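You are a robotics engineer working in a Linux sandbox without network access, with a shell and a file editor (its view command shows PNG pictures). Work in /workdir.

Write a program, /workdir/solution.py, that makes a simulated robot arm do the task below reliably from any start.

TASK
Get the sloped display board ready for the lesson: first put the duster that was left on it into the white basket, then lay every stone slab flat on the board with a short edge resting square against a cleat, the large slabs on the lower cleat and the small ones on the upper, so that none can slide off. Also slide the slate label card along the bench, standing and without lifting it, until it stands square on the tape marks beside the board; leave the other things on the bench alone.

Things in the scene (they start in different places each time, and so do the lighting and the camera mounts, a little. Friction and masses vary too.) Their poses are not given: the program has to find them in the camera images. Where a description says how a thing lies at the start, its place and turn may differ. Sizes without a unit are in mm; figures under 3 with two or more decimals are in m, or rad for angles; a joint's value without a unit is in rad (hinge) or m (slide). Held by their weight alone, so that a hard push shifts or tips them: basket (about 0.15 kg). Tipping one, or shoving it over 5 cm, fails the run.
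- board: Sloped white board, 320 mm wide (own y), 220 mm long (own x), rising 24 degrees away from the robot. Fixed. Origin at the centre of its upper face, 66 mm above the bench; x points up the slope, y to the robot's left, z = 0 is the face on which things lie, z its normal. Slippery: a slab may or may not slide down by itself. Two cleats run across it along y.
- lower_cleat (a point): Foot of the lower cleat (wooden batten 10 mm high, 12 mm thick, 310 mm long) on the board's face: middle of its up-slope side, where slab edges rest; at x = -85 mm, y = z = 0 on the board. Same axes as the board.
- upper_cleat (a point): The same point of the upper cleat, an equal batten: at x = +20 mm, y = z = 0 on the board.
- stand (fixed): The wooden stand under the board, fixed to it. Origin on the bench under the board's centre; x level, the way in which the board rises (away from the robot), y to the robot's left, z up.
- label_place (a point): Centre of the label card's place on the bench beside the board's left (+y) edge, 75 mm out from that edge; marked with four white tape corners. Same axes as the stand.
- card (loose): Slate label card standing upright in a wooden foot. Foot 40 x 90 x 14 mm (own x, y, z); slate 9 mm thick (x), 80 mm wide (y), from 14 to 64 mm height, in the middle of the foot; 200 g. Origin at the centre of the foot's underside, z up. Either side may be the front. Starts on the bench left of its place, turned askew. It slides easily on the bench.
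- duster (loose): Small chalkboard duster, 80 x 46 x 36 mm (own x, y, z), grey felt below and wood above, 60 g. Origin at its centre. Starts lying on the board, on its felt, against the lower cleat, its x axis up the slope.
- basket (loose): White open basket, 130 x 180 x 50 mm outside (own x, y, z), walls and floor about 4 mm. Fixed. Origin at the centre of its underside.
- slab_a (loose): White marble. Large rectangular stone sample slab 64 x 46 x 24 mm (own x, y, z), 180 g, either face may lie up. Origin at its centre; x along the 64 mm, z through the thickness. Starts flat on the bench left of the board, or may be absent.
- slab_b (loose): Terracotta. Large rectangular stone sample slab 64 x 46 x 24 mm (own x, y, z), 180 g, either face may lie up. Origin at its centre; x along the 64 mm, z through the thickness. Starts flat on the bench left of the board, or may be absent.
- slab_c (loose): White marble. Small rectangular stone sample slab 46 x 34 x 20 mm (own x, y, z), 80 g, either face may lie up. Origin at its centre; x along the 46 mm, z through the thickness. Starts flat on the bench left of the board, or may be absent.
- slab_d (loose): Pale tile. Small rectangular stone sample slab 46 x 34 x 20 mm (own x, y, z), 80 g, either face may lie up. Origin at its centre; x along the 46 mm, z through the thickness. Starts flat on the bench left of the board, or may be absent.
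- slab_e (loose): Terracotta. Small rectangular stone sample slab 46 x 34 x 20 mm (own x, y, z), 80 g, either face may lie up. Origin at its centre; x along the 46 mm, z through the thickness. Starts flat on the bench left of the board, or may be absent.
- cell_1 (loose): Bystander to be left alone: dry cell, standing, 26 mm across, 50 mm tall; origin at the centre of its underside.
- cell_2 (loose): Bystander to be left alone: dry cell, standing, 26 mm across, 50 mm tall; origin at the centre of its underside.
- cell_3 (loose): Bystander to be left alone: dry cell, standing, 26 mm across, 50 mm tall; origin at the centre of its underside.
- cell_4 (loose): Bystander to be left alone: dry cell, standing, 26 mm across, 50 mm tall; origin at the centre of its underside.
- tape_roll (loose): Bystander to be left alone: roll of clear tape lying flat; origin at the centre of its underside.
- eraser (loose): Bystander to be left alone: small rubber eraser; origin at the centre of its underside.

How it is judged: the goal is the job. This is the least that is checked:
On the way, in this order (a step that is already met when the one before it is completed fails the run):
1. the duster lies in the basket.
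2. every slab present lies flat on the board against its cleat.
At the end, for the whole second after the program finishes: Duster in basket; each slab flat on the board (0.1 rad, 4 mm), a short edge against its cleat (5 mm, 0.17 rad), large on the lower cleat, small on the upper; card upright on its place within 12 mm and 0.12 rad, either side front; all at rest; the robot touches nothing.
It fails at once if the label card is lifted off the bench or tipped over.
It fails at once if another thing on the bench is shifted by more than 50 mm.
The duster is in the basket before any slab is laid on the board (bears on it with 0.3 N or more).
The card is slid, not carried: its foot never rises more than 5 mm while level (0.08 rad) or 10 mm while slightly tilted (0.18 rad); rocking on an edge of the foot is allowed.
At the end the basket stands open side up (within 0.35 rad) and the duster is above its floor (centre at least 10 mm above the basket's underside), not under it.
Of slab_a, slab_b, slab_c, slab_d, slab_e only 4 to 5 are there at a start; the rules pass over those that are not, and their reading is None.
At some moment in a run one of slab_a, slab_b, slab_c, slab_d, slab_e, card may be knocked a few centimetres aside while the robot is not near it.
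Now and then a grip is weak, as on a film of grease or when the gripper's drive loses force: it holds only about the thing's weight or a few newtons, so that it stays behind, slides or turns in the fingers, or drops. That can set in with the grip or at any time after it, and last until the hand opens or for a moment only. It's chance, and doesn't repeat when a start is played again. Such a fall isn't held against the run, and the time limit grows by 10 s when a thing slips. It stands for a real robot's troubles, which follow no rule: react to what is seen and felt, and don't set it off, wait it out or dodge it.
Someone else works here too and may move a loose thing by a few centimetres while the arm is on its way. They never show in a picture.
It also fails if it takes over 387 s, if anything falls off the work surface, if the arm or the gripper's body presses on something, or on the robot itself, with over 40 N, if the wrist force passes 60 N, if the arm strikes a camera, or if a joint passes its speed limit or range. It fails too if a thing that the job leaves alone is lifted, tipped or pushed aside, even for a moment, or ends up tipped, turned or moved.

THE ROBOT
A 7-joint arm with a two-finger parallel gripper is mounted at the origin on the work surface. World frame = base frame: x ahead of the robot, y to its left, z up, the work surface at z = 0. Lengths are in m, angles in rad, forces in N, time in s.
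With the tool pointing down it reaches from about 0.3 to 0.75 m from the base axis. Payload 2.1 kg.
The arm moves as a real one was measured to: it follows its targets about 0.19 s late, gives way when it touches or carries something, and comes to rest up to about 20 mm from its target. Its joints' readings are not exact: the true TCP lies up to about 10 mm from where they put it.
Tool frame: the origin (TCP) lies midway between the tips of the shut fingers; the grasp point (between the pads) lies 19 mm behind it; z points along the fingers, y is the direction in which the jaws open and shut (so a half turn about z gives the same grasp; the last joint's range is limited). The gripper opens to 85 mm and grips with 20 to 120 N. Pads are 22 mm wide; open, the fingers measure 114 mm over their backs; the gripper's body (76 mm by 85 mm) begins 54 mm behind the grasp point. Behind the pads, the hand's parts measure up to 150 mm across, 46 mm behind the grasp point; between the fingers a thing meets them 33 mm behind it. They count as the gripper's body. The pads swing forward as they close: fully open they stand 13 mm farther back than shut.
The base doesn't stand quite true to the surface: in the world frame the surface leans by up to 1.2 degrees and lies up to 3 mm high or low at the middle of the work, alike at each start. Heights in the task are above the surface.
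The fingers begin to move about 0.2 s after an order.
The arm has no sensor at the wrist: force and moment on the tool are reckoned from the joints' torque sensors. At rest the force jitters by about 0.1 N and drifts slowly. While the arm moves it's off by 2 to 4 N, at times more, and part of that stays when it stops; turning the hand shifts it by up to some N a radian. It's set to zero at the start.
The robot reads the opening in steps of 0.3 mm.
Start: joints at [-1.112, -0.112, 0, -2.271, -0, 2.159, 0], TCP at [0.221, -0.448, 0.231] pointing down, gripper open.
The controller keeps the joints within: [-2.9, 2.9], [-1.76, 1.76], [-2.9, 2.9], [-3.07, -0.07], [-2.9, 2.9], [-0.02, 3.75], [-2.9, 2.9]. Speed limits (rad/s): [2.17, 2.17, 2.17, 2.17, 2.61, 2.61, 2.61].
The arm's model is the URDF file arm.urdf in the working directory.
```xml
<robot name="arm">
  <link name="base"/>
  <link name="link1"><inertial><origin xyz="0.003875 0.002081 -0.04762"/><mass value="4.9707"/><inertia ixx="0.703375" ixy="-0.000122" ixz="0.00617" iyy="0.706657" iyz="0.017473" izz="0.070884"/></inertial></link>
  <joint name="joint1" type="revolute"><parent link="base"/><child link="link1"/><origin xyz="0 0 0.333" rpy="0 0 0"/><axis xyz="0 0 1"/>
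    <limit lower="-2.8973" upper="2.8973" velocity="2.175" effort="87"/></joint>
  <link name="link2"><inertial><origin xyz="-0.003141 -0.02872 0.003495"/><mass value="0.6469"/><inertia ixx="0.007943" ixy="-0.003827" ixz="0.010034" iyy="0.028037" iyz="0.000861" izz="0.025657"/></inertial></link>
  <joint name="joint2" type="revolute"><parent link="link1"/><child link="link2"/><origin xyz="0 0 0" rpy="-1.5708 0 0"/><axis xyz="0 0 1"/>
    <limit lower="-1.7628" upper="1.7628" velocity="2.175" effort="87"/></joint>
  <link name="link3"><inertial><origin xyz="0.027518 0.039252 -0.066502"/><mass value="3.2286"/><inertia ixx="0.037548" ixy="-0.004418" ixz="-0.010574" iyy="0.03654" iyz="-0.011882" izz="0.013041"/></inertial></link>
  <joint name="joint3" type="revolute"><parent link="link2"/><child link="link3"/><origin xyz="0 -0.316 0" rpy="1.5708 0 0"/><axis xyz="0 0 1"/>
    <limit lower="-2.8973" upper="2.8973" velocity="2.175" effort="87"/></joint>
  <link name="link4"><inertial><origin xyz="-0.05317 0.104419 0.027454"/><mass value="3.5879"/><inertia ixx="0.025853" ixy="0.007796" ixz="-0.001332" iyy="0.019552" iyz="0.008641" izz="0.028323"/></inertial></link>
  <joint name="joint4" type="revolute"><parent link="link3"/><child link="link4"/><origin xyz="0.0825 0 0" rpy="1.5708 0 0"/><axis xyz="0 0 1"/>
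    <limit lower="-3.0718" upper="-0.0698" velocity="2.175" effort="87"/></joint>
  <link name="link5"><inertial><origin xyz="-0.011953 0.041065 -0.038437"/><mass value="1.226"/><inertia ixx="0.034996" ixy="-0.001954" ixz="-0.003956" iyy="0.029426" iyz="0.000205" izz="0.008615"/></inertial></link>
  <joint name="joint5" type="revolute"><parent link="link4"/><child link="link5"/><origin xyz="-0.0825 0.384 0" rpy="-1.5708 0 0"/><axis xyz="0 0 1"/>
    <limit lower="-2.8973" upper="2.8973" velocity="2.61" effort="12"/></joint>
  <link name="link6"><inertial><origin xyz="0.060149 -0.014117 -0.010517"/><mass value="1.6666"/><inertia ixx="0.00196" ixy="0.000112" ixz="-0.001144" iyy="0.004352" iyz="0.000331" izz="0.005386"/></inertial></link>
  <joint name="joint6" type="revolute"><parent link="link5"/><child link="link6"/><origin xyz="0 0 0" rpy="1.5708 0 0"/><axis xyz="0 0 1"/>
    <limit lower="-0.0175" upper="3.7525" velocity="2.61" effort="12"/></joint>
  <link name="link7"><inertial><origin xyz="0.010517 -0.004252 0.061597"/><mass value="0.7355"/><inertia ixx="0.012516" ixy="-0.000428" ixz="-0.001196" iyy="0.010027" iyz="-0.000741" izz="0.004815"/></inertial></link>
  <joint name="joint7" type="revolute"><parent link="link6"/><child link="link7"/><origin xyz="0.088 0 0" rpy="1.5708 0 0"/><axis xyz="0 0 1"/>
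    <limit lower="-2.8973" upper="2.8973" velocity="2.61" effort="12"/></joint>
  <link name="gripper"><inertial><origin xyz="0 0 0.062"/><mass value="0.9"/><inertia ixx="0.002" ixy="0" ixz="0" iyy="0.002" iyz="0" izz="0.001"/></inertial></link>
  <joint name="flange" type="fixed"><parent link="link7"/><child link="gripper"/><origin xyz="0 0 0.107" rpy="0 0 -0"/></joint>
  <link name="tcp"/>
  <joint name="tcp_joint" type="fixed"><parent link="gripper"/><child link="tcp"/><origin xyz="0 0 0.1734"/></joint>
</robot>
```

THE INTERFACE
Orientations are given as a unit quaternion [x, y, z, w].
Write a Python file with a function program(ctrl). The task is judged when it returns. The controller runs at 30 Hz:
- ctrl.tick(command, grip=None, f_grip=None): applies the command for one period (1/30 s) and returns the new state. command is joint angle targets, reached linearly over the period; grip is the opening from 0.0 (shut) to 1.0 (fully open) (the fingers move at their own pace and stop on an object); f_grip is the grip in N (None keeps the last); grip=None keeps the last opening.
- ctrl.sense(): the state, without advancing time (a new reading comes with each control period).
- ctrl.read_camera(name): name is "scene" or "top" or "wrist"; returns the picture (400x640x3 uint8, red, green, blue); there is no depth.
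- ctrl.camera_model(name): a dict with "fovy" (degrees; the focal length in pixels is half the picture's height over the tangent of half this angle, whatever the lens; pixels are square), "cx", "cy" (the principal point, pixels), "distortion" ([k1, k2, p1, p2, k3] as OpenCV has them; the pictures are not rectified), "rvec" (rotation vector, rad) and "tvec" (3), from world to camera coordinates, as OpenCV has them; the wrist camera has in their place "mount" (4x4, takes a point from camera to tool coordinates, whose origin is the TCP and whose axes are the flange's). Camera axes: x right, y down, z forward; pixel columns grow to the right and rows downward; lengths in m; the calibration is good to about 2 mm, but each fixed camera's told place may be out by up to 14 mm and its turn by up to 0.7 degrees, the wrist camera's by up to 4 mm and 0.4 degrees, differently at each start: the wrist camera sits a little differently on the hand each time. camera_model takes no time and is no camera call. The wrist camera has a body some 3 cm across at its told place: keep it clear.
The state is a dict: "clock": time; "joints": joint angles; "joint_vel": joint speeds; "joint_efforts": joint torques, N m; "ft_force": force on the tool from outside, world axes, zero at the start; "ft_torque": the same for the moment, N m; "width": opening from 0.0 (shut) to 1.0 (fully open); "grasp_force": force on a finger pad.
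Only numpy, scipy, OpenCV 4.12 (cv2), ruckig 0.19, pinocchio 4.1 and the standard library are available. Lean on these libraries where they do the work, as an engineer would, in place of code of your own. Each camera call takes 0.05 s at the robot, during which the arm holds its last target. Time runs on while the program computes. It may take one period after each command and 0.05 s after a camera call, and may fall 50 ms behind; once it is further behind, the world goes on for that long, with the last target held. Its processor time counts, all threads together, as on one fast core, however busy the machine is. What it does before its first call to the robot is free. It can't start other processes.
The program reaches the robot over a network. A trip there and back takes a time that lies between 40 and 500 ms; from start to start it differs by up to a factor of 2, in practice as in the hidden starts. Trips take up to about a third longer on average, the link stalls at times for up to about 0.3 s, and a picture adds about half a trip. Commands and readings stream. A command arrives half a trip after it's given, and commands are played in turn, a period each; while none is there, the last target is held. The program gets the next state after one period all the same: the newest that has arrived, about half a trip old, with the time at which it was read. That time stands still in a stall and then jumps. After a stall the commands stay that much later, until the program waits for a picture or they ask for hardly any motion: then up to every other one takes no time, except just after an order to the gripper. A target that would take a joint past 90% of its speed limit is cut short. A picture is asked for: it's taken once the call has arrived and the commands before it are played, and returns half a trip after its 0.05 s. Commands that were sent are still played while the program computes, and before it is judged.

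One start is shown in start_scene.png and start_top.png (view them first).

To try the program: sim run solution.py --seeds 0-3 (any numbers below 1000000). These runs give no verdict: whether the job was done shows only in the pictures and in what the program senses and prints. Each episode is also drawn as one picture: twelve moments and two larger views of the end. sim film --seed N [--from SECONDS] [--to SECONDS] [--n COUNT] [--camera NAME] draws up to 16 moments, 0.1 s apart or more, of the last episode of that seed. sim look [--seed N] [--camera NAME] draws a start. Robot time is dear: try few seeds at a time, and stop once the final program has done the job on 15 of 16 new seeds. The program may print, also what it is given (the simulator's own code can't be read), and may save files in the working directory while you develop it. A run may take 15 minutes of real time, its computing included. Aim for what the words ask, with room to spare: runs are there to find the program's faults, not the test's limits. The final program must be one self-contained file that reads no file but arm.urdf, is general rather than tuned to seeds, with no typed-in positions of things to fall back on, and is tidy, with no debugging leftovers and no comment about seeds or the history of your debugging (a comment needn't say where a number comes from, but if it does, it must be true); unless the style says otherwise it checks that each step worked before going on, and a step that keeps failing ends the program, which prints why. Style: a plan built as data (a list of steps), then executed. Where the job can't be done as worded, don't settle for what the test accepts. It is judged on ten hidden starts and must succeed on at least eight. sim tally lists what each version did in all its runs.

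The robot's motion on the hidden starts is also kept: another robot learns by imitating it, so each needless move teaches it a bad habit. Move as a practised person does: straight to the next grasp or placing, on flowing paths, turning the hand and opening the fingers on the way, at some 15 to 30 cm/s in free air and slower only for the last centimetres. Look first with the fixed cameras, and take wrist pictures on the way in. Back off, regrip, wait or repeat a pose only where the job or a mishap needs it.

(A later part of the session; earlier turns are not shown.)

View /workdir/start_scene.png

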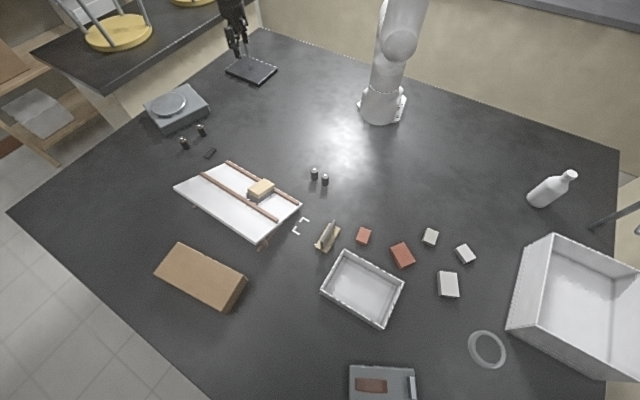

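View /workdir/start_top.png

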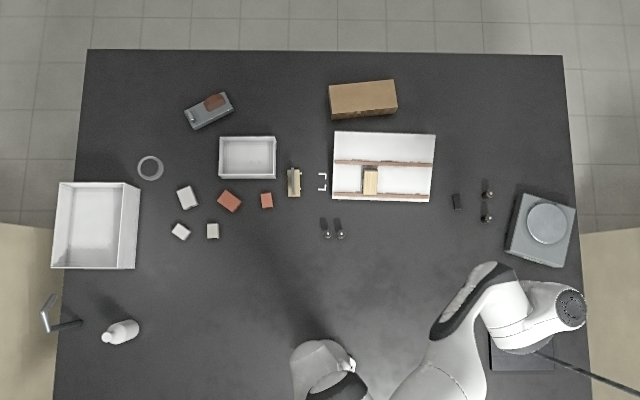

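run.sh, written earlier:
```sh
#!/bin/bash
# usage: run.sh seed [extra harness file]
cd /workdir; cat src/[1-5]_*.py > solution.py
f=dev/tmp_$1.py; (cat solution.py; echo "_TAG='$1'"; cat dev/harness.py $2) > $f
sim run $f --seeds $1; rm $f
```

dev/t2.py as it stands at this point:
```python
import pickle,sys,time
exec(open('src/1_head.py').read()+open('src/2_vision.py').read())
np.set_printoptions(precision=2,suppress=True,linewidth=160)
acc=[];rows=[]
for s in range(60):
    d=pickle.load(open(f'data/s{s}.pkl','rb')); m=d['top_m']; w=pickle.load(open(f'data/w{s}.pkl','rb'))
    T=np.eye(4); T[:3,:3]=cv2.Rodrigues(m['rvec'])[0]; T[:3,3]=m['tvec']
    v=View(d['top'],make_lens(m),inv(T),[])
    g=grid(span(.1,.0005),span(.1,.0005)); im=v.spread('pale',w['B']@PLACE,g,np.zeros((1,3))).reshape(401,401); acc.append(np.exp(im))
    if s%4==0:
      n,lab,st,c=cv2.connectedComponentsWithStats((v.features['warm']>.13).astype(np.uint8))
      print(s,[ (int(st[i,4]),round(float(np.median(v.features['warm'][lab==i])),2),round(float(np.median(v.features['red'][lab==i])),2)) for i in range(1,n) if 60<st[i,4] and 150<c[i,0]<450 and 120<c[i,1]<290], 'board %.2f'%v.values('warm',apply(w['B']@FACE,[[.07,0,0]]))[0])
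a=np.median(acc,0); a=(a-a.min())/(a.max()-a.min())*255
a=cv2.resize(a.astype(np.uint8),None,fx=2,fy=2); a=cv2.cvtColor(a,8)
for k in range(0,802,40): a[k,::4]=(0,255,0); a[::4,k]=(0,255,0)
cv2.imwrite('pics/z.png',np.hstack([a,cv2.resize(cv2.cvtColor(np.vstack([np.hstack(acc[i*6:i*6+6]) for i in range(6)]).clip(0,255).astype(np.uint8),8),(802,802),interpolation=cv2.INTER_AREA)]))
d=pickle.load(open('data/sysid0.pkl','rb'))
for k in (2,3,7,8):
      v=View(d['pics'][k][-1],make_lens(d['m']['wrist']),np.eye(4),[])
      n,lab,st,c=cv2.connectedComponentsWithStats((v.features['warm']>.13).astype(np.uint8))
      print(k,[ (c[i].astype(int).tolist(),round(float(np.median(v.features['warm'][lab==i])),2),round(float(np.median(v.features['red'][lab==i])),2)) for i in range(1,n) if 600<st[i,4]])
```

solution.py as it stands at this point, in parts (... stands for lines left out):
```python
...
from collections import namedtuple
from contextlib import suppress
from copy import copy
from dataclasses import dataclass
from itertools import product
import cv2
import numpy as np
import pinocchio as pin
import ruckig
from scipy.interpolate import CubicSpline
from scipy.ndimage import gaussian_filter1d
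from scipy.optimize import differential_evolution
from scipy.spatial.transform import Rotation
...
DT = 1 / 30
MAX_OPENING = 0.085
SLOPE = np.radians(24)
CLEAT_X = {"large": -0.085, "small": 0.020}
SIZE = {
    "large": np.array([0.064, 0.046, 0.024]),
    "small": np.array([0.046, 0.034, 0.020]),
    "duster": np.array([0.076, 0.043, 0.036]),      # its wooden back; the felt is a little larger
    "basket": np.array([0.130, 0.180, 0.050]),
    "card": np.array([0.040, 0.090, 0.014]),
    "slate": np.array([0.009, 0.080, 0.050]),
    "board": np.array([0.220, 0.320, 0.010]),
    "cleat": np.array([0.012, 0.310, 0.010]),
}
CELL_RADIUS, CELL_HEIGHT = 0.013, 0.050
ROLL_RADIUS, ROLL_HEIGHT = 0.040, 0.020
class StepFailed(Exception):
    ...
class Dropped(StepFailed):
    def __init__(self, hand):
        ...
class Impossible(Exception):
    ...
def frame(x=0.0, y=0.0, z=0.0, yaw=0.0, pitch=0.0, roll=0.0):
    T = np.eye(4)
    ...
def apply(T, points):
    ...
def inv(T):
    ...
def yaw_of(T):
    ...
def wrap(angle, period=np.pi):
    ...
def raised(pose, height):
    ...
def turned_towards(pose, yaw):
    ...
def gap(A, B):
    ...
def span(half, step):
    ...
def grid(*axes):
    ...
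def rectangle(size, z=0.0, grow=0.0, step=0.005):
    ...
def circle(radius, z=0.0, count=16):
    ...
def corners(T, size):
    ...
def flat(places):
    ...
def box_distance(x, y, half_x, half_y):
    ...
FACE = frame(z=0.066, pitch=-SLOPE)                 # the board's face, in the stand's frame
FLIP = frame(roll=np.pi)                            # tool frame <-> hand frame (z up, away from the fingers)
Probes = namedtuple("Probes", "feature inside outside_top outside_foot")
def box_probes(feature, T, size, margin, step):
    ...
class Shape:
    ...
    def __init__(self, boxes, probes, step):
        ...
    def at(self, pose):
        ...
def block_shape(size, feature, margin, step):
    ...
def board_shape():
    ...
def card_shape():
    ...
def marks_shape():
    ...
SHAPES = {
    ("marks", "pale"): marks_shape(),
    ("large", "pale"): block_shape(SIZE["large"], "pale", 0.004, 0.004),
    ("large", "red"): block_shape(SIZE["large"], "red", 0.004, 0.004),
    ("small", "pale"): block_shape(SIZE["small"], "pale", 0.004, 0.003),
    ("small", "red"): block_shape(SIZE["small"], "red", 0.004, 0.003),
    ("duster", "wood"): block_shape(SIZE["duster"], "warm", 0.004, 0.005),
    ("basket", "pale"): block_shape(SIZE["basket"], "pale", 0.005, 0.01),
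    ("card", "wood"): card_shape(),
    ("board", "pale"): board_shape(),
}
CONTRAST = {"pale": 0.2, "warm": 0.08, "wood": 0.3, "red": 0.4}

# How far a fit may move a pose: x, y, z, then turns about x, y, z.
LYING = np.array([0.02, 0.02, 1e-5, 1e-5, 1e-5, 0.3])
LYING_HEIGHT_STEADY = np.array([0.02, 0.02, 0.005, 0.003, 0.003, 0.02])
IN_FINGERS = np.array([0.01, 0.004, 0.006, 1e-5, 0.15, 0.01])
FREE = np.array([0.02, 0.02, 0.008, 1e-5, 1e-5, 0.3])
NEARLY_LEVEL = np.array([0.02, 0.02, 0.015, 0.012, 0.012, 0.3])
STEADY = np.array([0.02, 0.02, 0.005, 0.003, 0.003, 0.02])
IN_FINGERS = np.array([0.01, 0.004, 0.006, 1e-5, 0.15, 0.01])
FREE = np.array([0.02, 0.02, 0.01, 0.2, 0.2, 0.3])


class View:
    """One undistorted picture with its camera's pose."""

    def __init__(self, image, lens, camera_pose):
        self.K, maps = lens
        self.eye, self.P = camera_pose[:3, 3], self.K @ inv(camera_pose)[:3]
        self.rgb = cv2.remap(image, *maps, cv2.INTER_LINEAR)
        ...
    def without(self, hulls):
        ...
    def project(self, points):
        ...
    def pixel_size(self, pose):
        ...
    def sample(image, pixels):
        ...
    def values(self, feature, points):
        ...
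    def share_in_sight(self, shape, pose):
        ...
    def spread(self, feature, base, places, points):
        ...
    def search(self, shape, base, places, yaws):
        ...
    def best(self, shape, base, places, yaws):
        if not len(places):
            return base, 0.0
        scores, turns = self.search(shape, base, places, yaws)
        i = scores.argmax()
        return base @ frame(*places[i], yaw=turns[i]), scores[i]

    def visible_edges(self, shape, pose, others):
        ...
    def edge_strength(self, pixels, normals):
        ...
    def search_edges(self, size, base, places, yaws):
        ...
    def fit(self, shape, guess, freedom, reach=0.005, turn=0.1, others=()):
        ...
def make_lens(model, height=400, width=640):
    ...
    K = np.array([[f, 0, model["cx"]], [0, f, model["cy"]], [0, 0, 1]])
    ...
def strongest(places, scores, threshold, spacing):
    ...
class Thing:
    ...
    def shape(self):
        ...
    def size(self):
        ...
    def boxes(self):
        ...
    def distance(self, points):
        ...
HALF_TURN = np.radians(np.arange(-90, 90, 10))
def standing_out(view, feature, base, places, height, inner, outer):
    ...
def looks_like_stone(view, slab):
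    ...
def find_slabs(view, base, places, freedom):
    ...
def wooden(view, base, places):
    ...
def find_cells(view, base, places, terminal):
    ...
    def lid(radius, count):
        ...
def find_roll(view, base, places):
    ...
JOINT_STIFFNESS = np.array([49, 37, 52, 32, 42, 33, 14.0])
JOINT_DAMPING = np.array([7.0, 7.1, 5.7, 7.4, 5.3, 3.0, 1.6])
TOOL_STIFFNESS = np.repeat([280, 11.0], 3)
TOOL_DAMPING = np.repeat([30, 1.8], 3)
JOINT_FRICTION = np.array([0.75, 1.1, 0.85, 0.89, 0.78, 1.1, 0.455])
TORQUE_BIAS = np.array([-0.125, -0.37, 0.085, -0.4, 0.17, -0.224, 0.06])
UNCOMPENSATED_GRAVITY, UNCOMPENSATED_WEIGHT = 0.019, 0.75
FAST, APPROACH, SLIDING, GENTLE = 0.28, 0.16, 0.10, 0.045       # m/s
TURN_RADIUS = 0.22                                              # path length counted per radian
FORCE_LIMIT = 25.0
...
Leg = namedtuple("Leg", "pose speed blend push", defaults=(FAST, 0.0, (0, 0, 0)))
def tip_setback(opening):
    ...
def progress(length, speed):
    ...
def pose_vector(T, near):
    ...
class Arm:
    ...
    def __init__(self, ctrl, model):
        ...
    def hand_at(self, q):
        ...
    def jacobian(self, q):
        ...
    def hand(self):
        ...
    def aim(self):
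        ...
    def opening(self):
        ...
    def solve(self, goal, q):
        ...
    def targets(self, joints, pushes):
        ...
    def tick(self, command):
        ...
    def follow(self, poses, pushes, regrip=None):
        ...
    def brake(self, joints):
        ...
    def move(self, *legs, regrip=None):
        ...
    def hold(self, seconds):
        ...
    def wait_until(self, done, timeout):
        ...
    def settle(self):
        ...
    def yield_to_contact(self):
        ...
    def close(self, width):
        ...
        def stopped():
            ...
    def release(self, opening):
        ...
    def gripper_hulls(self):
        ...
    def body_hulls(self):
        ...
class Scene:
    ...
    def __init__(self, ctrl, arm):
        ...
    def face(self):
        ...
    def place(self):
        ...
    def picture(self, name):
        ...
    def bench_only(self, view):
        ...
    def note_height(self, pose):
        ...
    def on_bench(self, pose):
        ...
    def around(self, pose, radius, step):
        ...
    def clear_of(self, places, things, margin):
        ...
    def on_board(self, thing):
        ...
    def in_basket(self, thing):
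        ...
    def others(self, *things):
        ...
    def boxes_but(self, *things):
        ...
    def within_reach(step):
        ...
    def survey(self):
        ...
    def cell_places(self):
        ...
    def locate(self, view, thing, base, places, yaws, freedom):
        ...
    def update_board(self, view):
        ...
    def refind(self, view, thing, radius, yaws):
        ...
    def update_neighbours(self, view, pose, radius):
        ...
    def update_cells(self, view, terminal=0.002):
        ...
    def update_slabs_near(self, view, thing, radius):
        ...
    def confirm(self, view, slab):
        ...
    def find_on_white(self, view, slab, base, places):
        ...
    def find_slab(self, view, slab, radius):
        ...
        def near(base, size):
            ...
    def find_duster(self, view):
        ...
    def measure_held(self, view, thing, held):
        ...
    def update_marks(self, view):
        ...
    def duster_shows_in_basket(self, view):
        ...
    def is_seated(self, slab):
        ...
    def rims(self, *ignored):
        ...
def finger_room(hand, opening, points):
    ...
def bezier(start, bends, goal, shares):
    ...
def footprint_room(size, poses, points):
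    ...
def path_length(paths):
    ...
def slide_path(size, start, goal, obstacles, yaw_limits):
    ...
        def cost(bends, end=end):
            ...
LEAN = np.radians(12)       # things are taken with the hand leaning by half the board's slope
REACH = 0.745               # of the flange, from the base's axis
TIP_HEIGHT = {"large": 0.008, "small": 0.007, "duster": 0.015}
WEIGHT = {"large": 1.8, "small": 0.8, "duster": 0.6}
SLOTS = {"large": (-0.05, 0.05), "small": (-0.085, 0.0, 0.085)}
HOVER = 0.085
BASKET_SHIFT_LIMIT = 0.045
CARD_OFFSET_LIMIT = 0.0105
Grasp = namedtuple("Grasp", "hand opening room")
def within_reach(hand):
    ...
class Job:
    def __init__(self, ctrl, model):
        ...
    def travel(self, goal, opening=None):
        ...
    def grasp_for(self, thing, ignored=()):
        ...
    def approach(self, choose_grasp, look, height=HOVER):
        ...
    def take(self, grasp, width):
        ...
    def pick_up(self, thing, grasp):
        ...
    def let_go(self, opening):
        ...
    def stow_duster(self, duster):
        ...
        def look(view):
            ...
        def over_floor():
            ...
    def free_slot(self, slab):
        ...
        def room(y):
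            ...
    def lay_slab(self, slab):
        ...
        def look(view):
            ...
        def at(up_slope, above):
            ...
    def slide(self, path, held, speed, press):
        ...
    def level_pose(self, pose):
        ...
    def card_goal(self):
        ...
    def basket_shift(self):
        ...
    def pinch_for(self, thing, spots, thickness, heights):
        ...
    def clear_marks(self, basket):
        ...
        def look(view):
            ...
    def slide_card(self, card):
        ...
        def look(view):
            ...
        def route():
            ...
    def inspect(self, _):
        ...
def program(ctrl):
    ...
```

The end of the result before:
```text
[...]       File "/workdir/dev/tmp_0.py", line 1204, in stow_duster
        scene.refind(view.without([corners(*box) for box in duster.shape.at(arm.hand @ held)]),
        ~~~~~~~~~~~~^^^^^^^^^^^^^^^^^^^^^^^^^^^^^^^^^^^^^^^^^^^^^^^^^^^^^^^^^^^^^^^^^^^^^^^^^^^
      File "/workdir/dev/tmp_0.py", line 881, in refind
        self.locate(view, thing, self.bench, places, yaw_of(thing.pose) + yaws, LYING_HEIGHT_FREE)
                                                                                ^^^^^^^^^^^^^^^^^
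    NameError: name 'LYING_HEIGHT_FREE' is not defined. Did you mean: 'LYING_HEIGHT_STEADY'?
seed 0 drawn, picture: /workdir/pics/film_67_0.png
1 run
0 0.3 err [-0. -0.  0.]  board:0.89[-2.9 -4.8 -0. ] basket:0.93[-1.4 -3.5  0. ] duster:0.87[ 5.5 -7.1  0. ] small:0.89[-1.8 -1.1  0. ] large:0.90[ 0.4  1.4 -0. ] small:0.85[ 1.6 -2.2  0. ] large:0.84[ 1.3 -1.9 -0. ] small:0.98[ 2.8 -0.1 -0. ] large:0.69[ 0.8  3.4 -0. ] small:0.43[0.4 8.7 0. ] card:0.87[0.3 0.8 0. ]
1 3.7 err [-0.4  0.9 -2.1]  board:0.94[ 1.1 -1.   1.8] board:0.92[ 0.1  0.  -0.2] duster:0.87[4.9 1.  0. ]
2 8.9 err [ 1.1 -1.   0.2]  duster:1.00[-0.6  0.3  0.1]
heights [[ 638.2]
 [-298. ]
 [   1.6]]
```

```bash
cd /workdir; grep -n "STEADY\|IN_FINGERS\|FREE =" src/2_vision.py; python3 - <<'E'
p='src/2_vision.py'; s=open(p).read()
a=s.index('LYING_HEIGHT_STEADY'); b=s.index('class View')
s=s[:a]+'''LYING_HEIGHT_FREE = np.array([0.02, 0.02, 0.008, 1e-5, 1e-5, 0.3])
NEARLY_LEVEL = np.array([0.02, 0.02, 0.015, 0.012, 0.012, 0.3])
STEADY = np.array([0.02, 0.02, 0.005, 0.003, 0.003, 0.02])
IN_FINGERS = np.array([0.01, 0.004, 0.006, 1e-5, 0.15, 0.01])
FREE = np.array([0.02, 0.02, 0.01, 0.2, 0.2, 0.3])


'''+s[b:]
s=s.replace('''        i = scores.argmax()
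        return base @ frame(*places[i], yaw=turns[i]), scores[i]''','''        i = scores.argmax()
        plateau = (scores >= scores[i] - 0.03) & (np.linalg.norm(places - places[i], axis=1) < 0.012)
        return base @ frame(*places[plateau].mean(0), yaw=turns[i] + wrap(turns[plateau] - turns[i]).mean()), scores[i]''')
open(p,'w').write(s)
E
cat > dev/lint.py <<'E'
import ast,builtins,sys,re
src=open('/workdir/solution.py').read(); t=ast.parse(src); d=set(dir(builtins)); attrs=set()
for n in ast.walk(t):
    if isinstance(n,ast.Name) and not isinstance(n.ctx,ast.Load): d.add(n.id)
    elif isinstance(n,(ast.FunctionDef,ast.ClassDef)): d.add(n.name); attrs.add(n.name)
    elif isinstance(n,ast.arg): d.add(n.arg)
    elif isinstance(n,ast.alias): d.add(n.asname or n.name)
    elif isinstance(n,ast.ExceptHandler) and n.name: d.add(n.name)
    elif isinstance(n,ast.Attribute) and isinstance(n.ctx,ast.Store): attrs.add(n.attr)
bad={n.id for n in ast.walk(t) if isinstance(n,ast.Name) and n.id not in d}
bad|={a for a in re.findall(r'\b(?:self|scene|arm|view|job)\.(\w+)',src) if a not in attrs|{'kind','colour','urdf'}}
un=[x for x in d-set(dir(builtins)) if len(re.findall(r'\b'+re.escape(x)+r'\b',src))==1 and x!='program']
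if un: print('unused',un)
if bad: print('UNDEFINED',bad); sys.exit(1)
E
sed -i 's#^f=dev#python3 dev/lint.py || exit 1\nf=dev#' dev/run.sh; dev/run.sh 0; python3 dev/show.py 0
```

```text
83:LYING_HEIGHT_STEADY = np.array([0.02, 0.02, 0.005, 0.003, 0.003, 0.02])
84:IN_FINGERS = np.array([0.01, 0.004, 0.006, 1e-5, 0.15, 0.01])
85:FREE = np.array([0.02, 0.02, 0.008, 1e-5, 1e-5, 0.3])
87:STEADY = np.array([0.02, 0.02, 0.005, 0.003, 0.003, 0.02])
88:IN_FINGERS = np.array([0.01, 0.004, 0.006, 1e-5, 0.15, 0.01])
89:FREE = np.array([0.02, 0.02, 0.01, 0.2, 0.2, 0.3])
seed 0: stopped at 31.93 s: the force at the wrist passed 60 N (31.93 s, 0.53 s of it while the program computed)
  peaks (forces smoothed over 0.04 s; joint_speed as a share of its limit): {'wrist_N': 88.36, 'joint_speed': 0.58}
seed 0 drawn, picture: /workdir/pics/film_68_0.png
1 run
0 0.3 err [-0. -0.  0.]  board:0.89[-2.9 -4.8 -0. ] basket:0.93[-1.4 -3.5  0. ] duster:0.87[ 5.5 -7.1  0. ] small:0.89[-1.8 -1.1  0. ] large:0.90[ 0.4  1.4 -0. ] small:0.85[ 1.6 -2.2  0. ] large:0.84[ 1.3 -1.9 -0. ] small:0.98[ 2.8 -0.1 -0. ] large:0.69[ 0.8  3.4 -0. ] small:0.43[0.4 8.7 0. ] card:0.87[0.3 0.8 0. ]
1 3.7 err [-0.4  0.9 -2.1]  board:0.94[ 1.1 -1.   1.8] board:0.92[ 0.1  0.  -0.2] duster:0.87[4.9 1.  0. ]
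2 8.9 err [ 1.1 -1.   0.2]  duster:1.00[-0.6  0.3  0.1]
heights [[ 638.2]
 [-298. ]
 [   1.6]]
```

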